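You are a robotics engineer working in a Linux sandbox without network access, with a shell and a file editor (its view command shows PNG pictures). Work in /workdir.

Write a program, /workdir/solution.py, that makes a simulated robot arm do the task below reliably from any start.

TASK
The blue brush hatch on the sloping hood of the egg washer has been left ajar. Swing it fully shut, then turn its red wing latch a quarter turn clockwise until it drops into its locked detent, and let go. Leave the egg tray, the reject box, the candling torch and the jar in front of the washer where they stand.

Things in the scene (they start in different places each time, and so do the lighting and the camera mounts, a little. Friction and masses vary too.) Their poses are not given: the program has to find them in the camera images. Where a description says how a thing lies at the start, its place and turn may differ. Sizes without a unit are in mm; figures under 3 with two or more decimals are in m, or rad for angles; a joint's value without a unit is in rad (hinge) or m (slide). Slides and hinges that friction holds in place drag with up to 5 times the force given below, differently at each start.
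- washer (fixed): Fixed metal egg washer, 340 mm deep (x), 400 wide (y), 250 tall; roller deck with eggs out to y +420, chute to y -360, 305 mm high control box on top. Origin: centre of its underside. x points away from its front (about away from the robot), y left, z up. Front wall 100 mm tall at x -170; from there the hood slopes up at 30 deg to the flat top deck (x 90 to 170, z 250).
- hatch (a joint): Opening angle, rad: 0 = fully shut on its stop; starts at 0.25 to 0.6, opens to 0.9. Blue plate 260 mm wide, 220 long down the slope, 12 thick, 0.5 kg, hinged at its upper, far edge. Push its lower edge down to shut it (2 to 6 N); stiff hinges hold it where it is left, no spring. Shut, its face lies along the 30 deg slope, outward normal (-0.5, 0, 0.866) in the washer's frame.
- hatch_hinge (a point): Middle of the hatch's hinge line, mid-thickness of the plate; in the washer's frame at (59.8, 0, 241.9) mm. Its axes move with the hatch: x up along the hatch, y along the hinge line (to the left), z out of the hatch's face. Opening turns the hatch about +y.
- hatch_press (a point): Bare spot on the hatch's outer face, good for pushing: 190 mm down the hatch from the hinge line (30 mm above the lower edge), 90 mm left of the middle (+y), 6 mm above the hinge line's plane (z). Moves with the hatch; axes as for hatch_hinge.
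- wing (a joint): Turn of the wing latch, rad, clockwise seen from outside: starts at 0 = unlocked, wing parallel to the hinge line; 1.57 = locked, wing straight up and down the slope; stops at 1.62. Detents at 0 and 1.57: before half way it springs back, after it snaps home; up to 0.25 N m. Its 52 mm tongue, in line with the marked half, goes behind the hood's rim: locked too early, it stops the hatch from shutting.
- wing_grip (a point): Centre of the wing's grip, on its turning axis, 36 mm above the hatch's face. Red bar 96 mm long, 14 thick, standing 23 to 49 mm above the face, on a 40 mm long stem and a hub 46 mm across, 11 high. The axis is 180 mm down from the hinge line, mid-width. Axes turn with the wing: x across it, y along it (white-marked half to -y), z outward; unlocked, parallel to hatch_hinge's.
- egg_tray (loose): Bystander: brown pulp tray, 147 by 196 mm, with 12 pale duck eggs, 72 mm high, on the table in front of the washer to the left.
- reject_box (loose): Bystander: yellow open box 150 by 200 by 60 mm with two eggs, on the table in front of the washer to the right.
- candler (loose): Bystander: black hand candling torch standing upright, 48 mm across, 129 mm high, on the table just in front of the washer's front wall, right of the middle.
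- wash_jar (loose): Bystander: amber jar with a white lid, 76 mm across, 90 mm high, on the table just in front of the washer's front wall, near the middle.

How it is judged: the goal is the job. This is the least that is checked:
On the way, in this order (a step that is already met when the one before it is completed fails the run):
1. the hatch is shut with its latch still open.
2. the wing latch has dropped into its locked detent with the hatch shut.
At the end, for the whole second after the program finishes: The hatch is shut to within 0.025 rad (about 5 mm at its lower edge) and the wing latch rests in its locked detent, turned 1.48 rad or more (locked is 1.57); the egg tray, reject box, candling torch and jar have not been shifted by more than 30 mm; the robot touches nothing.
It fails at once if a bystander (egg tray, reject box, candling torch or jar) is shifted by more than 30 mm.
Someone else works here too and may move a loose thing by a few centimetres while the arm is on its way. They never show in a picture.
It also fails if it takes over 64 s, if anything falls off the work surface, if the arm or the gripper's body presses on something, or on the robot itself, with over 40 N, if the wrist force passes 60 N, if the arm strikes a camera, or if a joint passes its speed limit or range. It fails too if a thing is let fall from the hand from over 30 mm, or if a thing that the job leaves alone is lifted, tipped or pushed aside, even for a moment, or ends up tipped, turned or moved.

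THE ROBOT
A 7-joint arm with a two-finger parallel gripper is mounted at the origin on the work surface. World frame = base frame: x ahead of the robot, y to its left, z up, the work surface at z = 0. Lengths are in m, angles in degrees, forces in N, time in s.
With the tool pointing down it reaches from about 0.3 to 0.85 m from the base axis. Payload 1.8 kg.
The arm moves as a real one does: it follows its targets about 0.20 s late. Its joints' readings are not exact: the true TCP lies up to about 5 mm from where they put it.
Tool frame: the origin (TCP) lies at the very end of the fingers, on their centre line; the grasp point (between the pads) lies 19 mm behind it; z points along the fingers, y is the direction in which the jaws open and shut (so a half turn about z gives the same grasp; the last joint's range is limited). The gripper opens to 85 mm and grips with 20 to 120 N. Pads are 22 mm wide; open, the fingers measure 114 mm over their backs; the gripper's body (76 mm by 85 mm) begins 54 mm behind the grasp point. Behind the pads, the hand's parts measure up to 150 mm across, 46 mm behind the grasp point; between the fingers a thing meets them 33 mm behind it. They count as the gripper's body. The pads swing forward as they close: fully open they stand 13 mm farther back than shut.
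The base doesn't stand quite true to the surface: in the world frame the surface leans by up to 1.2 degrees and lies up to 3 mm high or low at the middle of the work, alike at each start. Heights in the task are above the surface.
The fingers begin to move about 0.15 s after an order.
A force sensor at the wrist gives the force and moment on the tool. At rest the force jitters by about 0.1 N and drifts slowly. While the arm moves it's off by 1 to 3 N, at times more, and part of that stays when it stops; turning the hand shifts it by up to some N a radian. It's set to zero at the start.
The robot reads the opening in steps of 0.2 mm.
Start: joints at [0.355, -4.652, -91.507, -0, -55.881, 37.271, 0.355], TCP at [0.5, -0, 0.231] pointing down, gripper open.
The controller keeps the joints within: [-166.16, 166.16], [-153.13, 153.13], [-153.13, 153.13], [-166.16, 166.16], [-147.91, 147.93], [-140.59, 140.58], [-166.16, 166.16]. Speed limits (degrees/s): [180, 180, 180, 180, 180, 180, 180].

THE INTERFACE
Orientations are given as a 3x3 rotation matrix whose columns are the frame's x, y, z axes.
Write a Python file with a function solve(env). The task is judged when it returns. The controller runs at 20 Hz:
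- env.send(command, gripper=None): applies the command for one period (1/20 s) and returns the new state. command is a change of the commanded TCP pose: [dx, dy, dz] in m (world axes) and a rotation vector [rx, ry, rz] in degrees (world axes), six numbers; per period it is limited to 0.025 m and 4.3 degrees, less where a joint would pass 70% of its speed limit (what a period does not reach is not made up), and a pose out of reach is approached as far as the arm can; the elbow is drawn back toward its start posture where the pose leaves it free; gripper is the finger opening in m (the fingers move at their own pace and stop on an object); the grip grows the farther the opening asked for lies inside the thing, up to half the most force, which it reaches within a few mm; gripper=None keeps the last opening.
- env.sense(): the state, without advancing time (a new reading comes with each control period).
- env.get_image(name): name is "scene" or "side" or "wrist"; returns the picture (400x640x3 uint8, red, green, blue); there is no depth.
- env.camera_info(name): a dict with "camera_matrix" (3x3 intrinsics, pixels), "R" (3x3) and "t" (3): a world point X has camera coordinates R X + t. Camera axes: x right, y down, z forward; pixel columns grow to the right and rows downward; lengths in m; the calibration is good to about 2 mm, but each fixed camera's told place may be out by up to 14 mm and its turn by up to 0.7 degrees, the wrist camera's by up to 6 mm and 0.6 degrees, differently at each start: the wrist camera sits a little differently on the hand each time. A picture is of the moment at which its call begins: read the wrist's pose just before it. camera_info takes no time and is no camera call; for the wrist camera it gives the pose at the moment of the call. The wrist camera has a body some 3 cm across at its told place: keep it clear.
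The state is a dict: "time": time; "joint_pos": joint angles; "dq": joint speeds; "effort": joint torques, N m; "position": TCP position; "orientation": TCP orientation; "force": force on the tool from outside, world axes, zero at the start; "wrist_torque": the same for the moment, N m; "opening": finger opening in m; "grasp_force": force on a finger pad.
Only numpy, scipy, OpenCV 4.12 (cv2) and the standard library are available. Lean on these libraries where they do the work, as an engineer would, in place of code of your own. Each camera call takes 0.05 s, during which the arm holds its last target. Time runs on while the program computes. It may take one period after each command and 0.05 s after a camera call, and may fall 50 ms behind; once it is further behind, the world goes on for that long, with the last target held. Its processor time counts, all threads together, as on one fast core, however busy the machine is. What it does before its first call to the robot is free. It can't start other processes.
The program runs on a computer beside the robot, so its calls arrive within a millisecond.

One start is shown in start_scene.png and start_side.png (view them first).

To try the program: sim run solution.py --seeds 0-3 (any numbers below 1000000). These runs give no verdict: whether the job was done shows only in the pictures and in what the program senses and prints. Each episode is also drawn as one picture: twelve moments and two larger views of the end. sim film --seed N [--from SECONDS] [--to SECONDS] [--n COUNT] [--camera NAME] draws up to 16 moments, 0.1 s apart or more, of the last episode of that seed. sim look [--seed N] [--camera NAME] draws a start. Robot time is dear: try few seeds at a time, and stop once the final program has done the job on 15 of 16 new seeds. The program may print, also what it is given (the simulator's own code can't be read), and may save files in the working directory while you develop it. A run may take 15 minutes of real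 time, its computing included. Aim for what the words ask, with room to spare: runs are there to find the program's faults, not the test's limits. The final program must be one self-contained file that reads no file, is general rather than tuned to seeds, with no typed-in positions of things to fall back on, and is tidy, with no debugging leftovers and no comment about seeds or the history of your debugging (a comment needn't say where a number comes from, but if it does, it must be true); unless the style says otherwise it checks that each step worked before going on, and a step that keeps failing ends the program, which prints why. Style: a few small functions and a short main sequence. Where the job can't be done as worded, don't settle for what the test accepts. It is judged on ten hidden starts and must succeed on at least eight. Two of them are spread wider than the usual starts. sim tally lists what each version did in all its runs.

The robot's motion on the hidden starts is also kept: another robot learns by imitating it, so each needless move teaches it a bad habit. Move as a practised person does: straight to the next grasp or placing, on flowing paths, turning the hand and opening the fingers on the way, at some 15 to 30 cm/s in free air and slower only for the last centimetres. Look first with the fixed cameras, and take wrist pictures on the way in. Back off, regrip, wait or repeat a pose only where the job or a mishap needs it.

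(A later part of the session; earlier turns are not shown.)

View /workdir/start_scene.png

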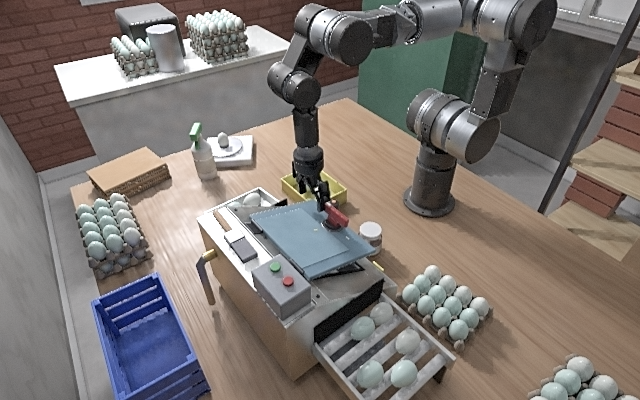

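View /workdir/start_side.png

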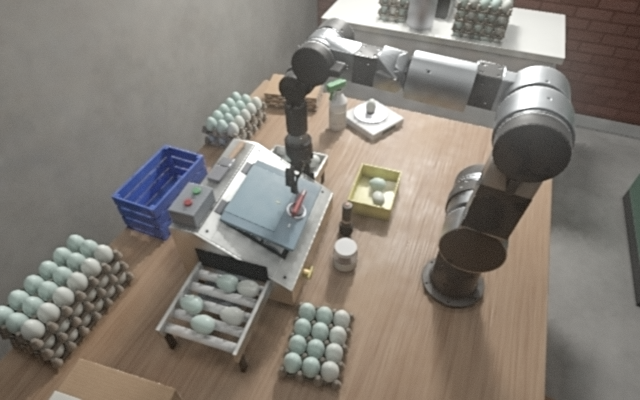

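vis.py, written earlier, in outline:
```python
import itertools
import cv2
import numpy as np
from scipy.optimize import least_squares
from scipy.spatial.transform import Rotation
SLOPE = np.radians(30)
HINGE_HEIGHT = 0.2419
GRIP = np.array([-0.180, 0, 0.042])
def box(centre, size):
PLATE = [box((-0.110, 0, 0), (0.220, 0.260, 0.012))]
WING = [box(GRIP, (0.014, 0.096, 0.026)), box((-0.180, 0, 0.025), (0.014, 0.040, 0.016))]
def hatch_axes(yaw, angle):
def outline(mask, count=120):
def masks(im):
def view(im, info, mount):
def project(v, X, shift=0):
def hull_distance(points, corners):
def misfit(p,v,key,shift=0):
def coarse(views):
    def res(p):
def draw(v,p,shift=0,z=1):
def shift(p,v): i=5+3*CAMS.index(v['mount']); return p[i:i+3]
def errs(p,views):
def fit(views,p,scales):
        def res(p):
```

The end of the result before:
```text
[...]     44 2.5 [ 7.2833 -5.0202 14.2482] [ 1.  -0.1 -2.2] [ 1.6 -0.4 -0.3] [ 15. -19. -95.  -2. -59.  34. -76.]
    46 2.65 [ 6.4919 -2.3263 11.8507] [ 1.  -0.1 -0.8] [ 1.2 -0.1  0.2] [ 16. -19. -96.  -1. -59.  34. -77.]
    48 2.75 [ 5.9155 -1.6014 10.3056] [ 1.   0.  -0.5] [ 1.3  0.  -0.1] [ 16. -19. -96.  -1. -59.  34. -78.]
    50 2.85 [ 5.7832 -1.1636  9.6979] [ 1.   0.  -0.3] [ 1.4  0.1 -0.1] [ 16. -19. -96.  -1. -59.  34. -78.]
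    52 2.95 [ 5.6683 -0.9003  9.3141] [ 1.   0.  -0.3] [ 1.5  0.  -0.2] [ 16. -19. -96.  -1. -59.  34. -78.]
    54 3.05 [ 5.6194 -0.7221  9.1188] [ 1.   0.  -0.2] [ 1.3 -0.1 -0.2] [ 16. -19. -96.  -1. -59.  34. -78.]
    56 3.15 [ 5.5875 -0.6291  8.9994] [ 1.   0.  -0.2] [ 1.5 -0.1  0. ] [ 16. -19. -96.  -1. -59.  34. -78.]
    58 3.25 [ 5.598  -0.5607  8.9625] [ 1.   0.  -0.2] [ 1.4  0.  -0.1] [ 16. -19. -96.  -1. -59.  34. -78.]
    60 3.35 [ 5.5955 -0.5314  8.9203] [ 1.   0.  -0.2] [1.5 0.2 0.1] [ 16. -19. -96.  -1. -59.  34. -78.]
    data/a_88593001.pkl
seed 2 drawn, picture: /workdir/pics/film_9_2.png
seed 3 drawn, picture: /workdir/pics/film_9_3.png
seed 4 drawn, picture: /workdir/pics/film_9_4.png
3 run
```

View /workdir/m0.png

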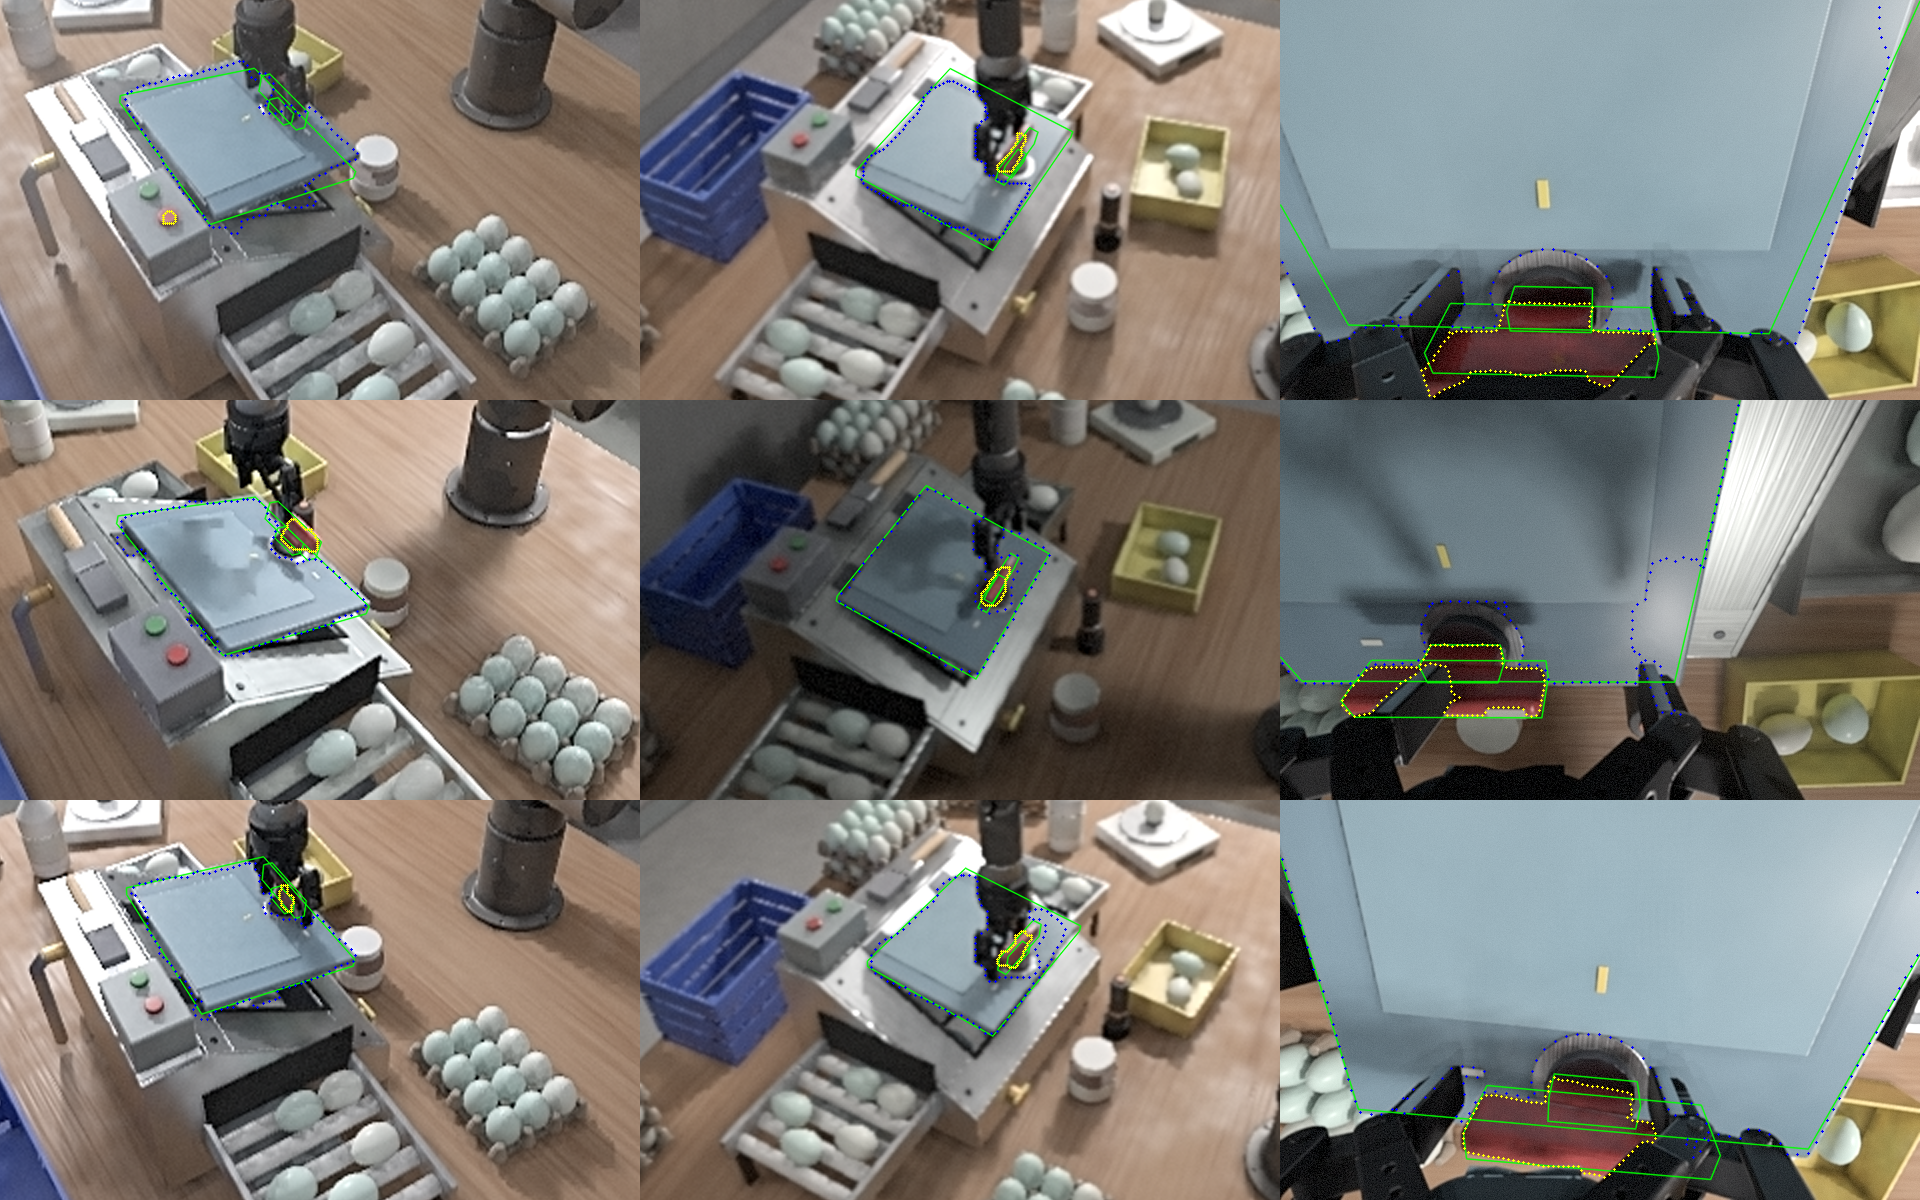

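```bash
cd /workdir; cat > t2.py <<'E'
from vis import *
import pickle,time,glob
np.set_printoptions(suppress=True,linewidth=200)
rows=[]
for f in ['90794284','91412827','88593001']:
    V=pickle.load(open(f'data/a_{f}.pkl','rb'))
    p0=fit(V[:2],guess(V[:2]),(4,1.5))
    for idx in([],[3],[4],[5],[6],[7],[3,5],[4,6],[3,4,5,6,7]):
        t=time.time();p=fit(V[:2]+[V[i] for i in idx],p0,(8,2));print(idx,p.round(4),'wing',(p[:3]+hatch_axes(*p[3:5])@GRIP).round(4),round(time.time()-t,2))
    rows.append(np.vstack([draw(V[i],p,shift(p,V[i])) for i in(3,4,5,7)]))
cv2.imwrite('m0.png',np.hstack(rows)[...,::-1])
E
python3 t2.py
```

View /workdir/m0.png

```text
[] [ 0.6835 -0.0119  0.2424 -0.0003  0.2909  0.0061 -0.0032  0.001  -0.0056 -0.0029  0.0025  0.      0.      0.    ] wing [ 0.4986 -0.0118  0.2417] 0.02
[3] [ 0.6651 -0.0339  0.2378 -0.1017  0.3758  0.0049  0.0108  0.0009 -0.0199  0.0011  0.0002  0.0023  0.0022  0.0017] wing [ 0.4818 -0.0152  0.2529] 0.07
[4] [ 0.6675 -0.0338  0.2389 -0.0914  0.3652  0.0063  0.0105  0.0009 -0.019   0.0023  0.0005  0.0008  0.0031  0.0011] wing [ 0.4839 -0.0169  0.252 ] 0.06
[5] [ 0.6692 -0.0349  0.2395 -0.0955  0.3532  0.0078  0.0099  0.0011 -0.0178  0.0028  0.0007 -0.0009  0.0029  0.0005] wing [ 0.4855 -0.0173  0.2504] 0.06
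[6] [ 0.6696 -0.0359  0.2396 -0.1027  0.3482  0.0082  0.0097  0.0013 -0.0171  0.0028  0.0007 -0.0013  0.0027  0.0003] wing [ 0.4861 -0.017   0.2496] 0.05
[7] [ 0.6701 -0.0358  0.2392 -0.1016  0.3513  0.0084  0.0094  0.0014 -0.0169  0.0028  0.0007 -0.0013  0.0025  0.0006] wing [ 0.4865 -0.0171  0.2497] 0.05
[3, 5] [ 0.6665 -0.0334  0.2389 -0.0987  0.3645  0.0056  0.0102  0.0009 -0.0189  0.0013  0.0005  0.0025  0.0038  0.0017] wing [ 0.483  -0.0152  0.2518] 0.09
[4, 6] [ 0.668  -0.0337  0.2394 -0.0975  0.3573  0.0066  0.0097  0.001  -0.018   0.0018  0.0007  0.0008  0.0041  0.0013] wing [ 0.4844 -0.0157  0.251 ] 0.08
[3, 4, 5, 6, 7] [ 0.6668 -0.0336  0.2392 -0.1001  0.3605  0.0059  0.01    0.001  -0.0185  0.0014  0.0006  0.0021  0.004   0.0017] wing [ 0.4833 -0.0152  0.2514] 0.18
[] [ 0.7217  0.0502  0.2422  0.0096  0.234   0.0028  0.0011 -0.0002 -0.0007 -0.0034  0.0008  0.      0.      0.    ] wing [0.5372 0.0485 0.2311] 0.02
[3] [ 0.716   0.0514  0.24   -0.0101  0.267  -0.0025  0.0026  0.0008 -0.004  -0.0062  0.0008 -0.0005  0.0007  0.0016] wing [0.5313 0.0532 0.235 ] 0.03
[4] [ 0.7162  0.0518  0.2394 -0.0093  0.2726 -0.0025  0.0023  0.001  -0.0038 -0.0064  0.0007 -0.0012  0.0002  0.0017] wing [0.5315 0.0535 0.2354] 0.05
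[5] [ 0.7154  0.0527  0.2407 -0.0048  0.2662 -0.0033  0.0028  0.0007 -0.0042 -0.0064  0.0008 -0.0016 -0.0003  0.0006] wing [0.5307 0.0536 0.2355] 0.05
[6] [ 0.715   0.0511  0.2407 -0.0112  0.2655 -0.003   0.0034  0.0005 -0.0047 -0.006   0.0008 -0.0016 -0.0004  0.0004] wing [0.5303 0.0531 0.2353] 0.04
[7] [ 0.7149  0.0512  0.2409 -0.0095  0.2659 -0.0031  0.0036  0.0005 -0.0048 -0.0058  0.0007 -0.0015 -0.0004  0.0002] wing [0.5302 0.053  0.2356] 0.04
[3, 5] [ 0.714   0.0518  0.2403 -0.0076  0.2654 -0.004   0.0034  0.0004 -0.0054 -0.0067  0.0007 -0.0004 -0.0011  0.0006] wing [0.5293 0.0532 0.2349] 0.06
[4, 6] [ 0.7149  0.0508  0.2397 -0.009   0.2693 -0.003   0.0034  0.0006 -0.0051 -0.0061  0.0006 -0.0014 -0.0013  0.0007] wing [0.5302 0.0525 0.235 ] 0.06
[3, 4, 5, 6, 7] [ 0.7145  0.051   0.2398 -0.0094  0.2688 -0.0034  0.0035  0.0005 -0.0053 -0.0063  0.0006 -0.0009 -0.0012  0.0006] wing [0.5297 0.0527 0.2351] 0.12
[] [ 0.6572  0.1337  0.2407  0.0994  0.3656  0.     -0.0045  0.0004 -0.0029  0.0066  0.0044  0.      0.      0.    ] wing [0.4738 0.1154 0.2539] 0.02
[3] [ 0.6566  0.1309  0.2362  0.066   0.3597  0.0011 -0.008   0.0006 -0.0034  0.0037  0.0047 -0.0005 -0.001   0.003 ] wing [0.4725 0.1188 0.2482] 0.04
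[4] [ 0.6578  0.1314  0.2343  0.0705  0.3762  0.0016 -0.0087  0.0012 -0.0024  0.0035  0.0047 -0.0005 -0.0017  0.0039] wing [0.4741 0.1184 0.2494] 0.04
[5] [ 0.658   0.1321  0.2356  0.0691  0.3624  0.0017 -0.0094  0.0009 -0.002   0.0034  0.005  -0.0003 -0.0016  0.0033] wing [0.4741 0.1194 0.2482] 0.05
[6] [ 0.6584  0.1309  0.2356  0.0669  0.3646  0.0022 -0.0087  0.0009 -0.002   0.0042  0.0048 -0.0001 -0.0014  0.0032] wing [0.4744 0.1186 0.2486] 0.03
[7] [ 0.6582  0.131   0.2356  0.0656  0.3588  0.0021 -0.0091  0.0007 -0.0021  0.0037  0.0048 -0.0002 -0.0015  0.0033] wing [0.4741 0.1189 0.2475] 0.03
[3, 5] [ 0.6569  0.1327  0.2352  0.0664  0.367   0.0006 -0.0093  0.001  -0.0026  0.0026  0.005   0.0011 -0.001   0.004 ] wing [0.473  0.1205 0.2487] 0.06
[4, 6] [ 0.6583  0.1324  0.2349  0.0691  0.3719  0.0015 -0.0094  0.0012 -0.0017  0.0033  0.0049  0.     -0.0006  0.0042] wing [0.4744 0.1197 0.2492] 0.05
[3, 4, 5, 6, 7] [ 0.6577  0.1323  0.2348  0.0668  0.3707  0.0012 -0.0094  0.0012 -0.0021  0.003   0.0049  0.0005 -0.0007  0.0043] wing [0.4738 0.12   0.2489] 0.11
```

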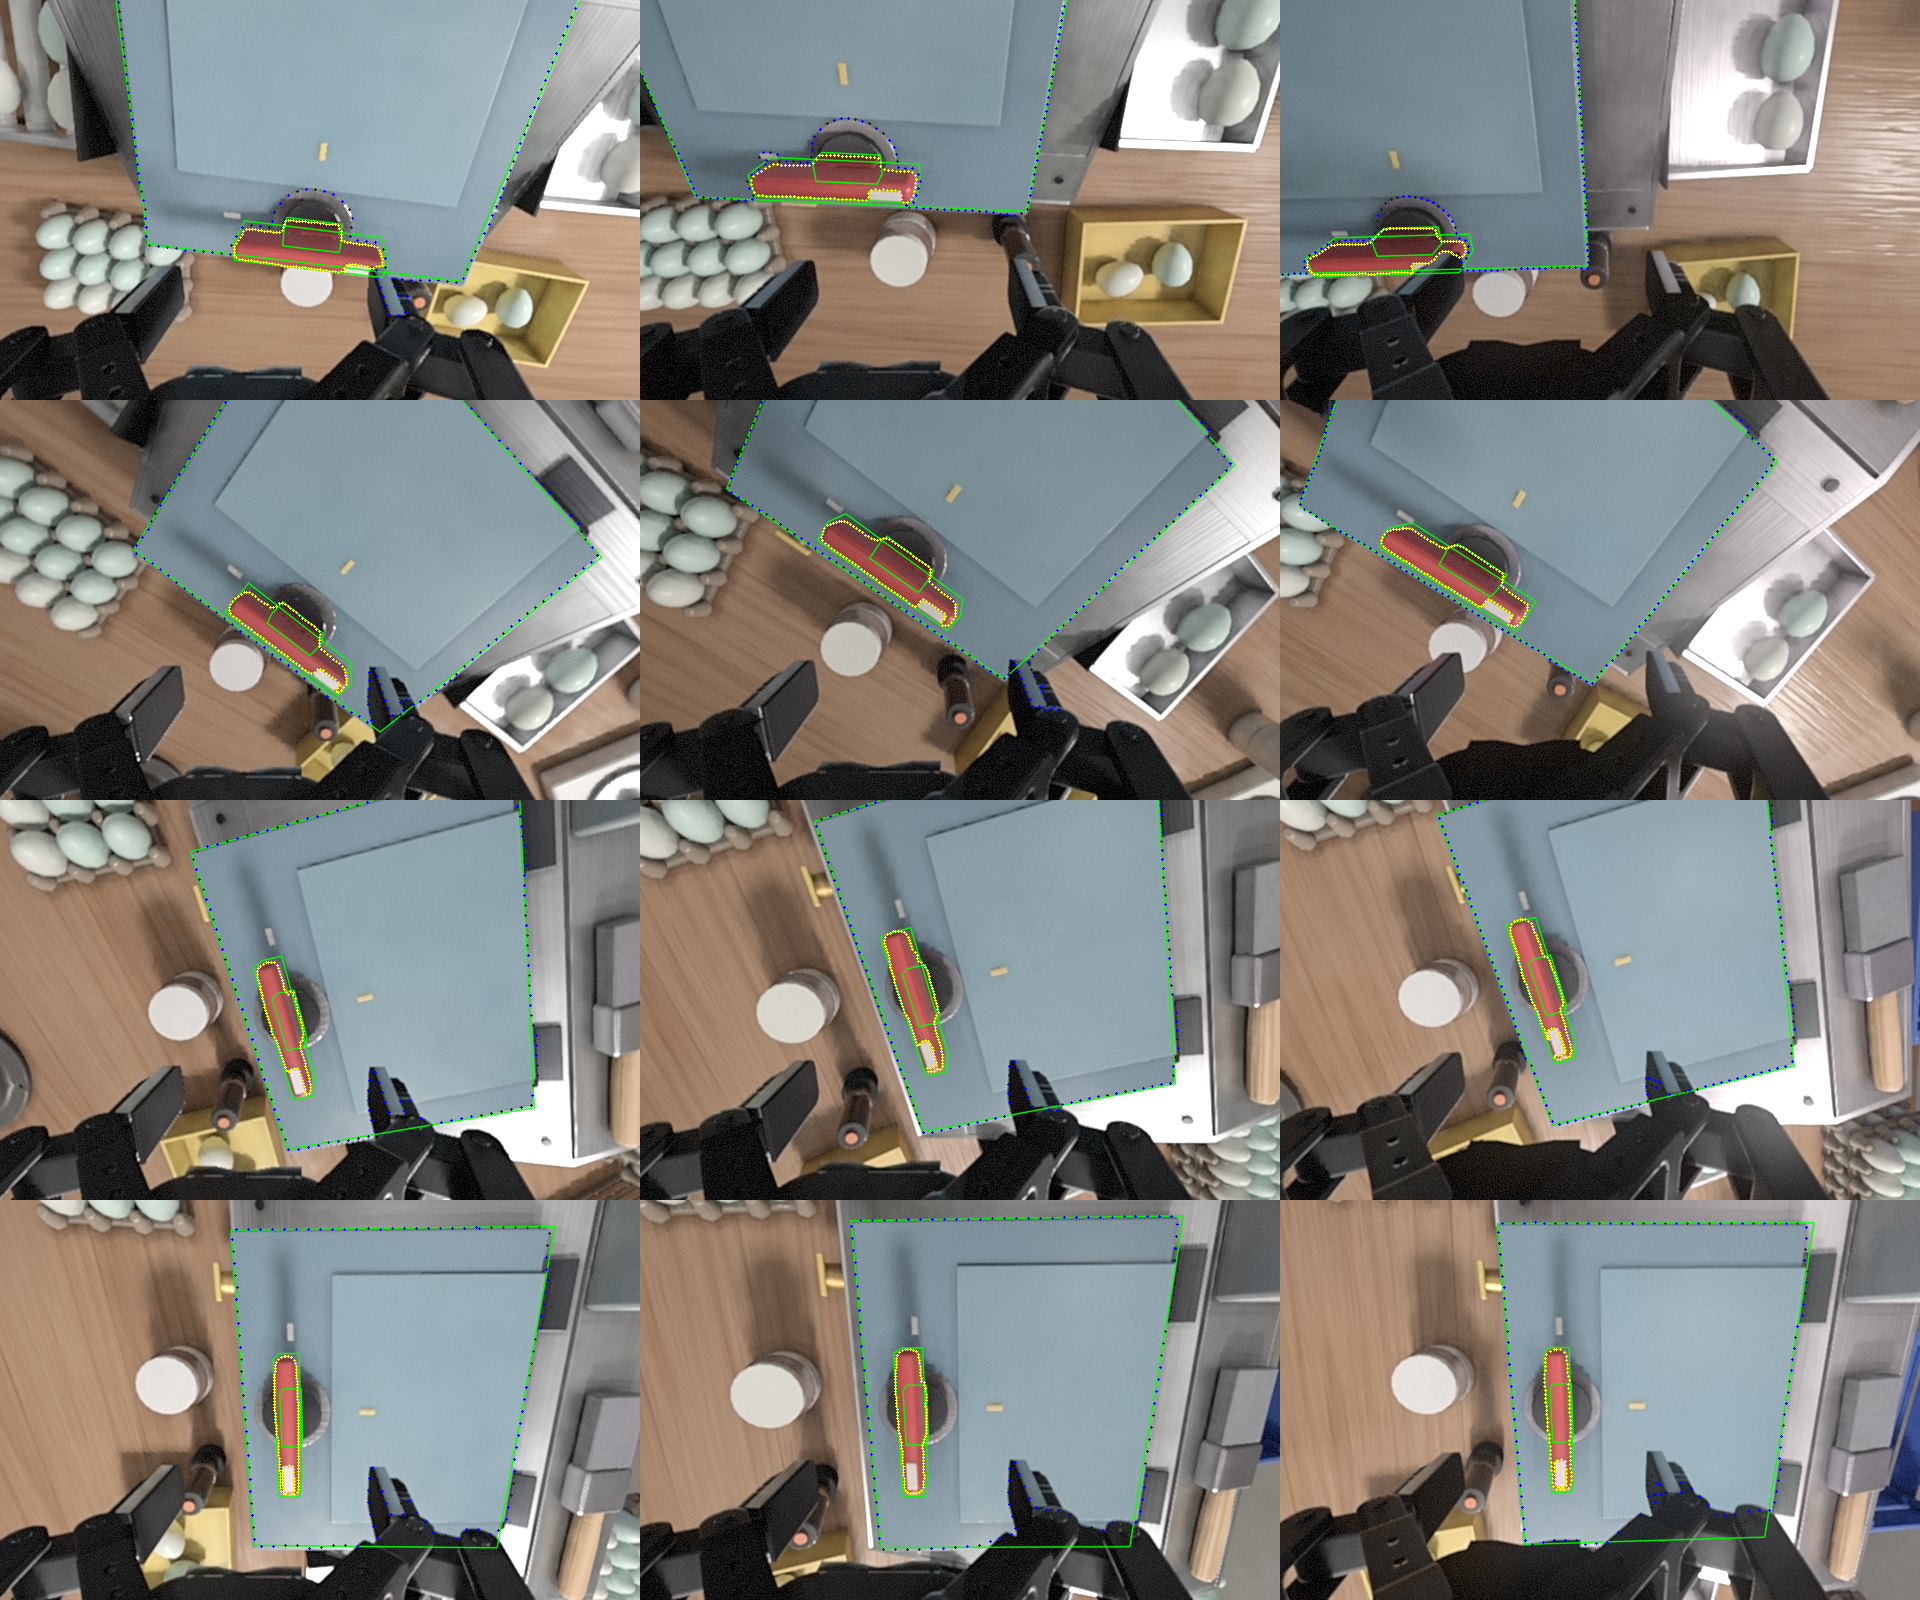

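```bash
cd /workdir; for s in $(seq 6 29); do f=$(sim look --seed $s --camera wrist | awk '/picture/{print $2}'); cp $f data/w$s.png; done; python3 -c "
import cv2,numpy as np
I=[cv2.putText(cv2.resize(cv2.imread(f'data/w{s}.png'),(480,300)),str(s),(5,25),0,1,(0,0,255),2) for s in range(6,30)]
cv2.imwrite('m0.png',np.vstack([np.hstack(I[i:i+4]) for i in range(0,24,4)]))"; sim tally
```

View /workdir/m0.png

```text
version 1, cap.py: 6 runs, on seeds 0-5; peak wrist force 1 N, highest fall 0 mm, largest shift of a thing to be left alone 0 mm
version 2, cap2.py: 3 runs, on seeds 2-4; peak wrist force 9 N, highest fall 0 mm, largest shift of a thing to be left alone 0 mm
The program as it stands hasn't run.
```

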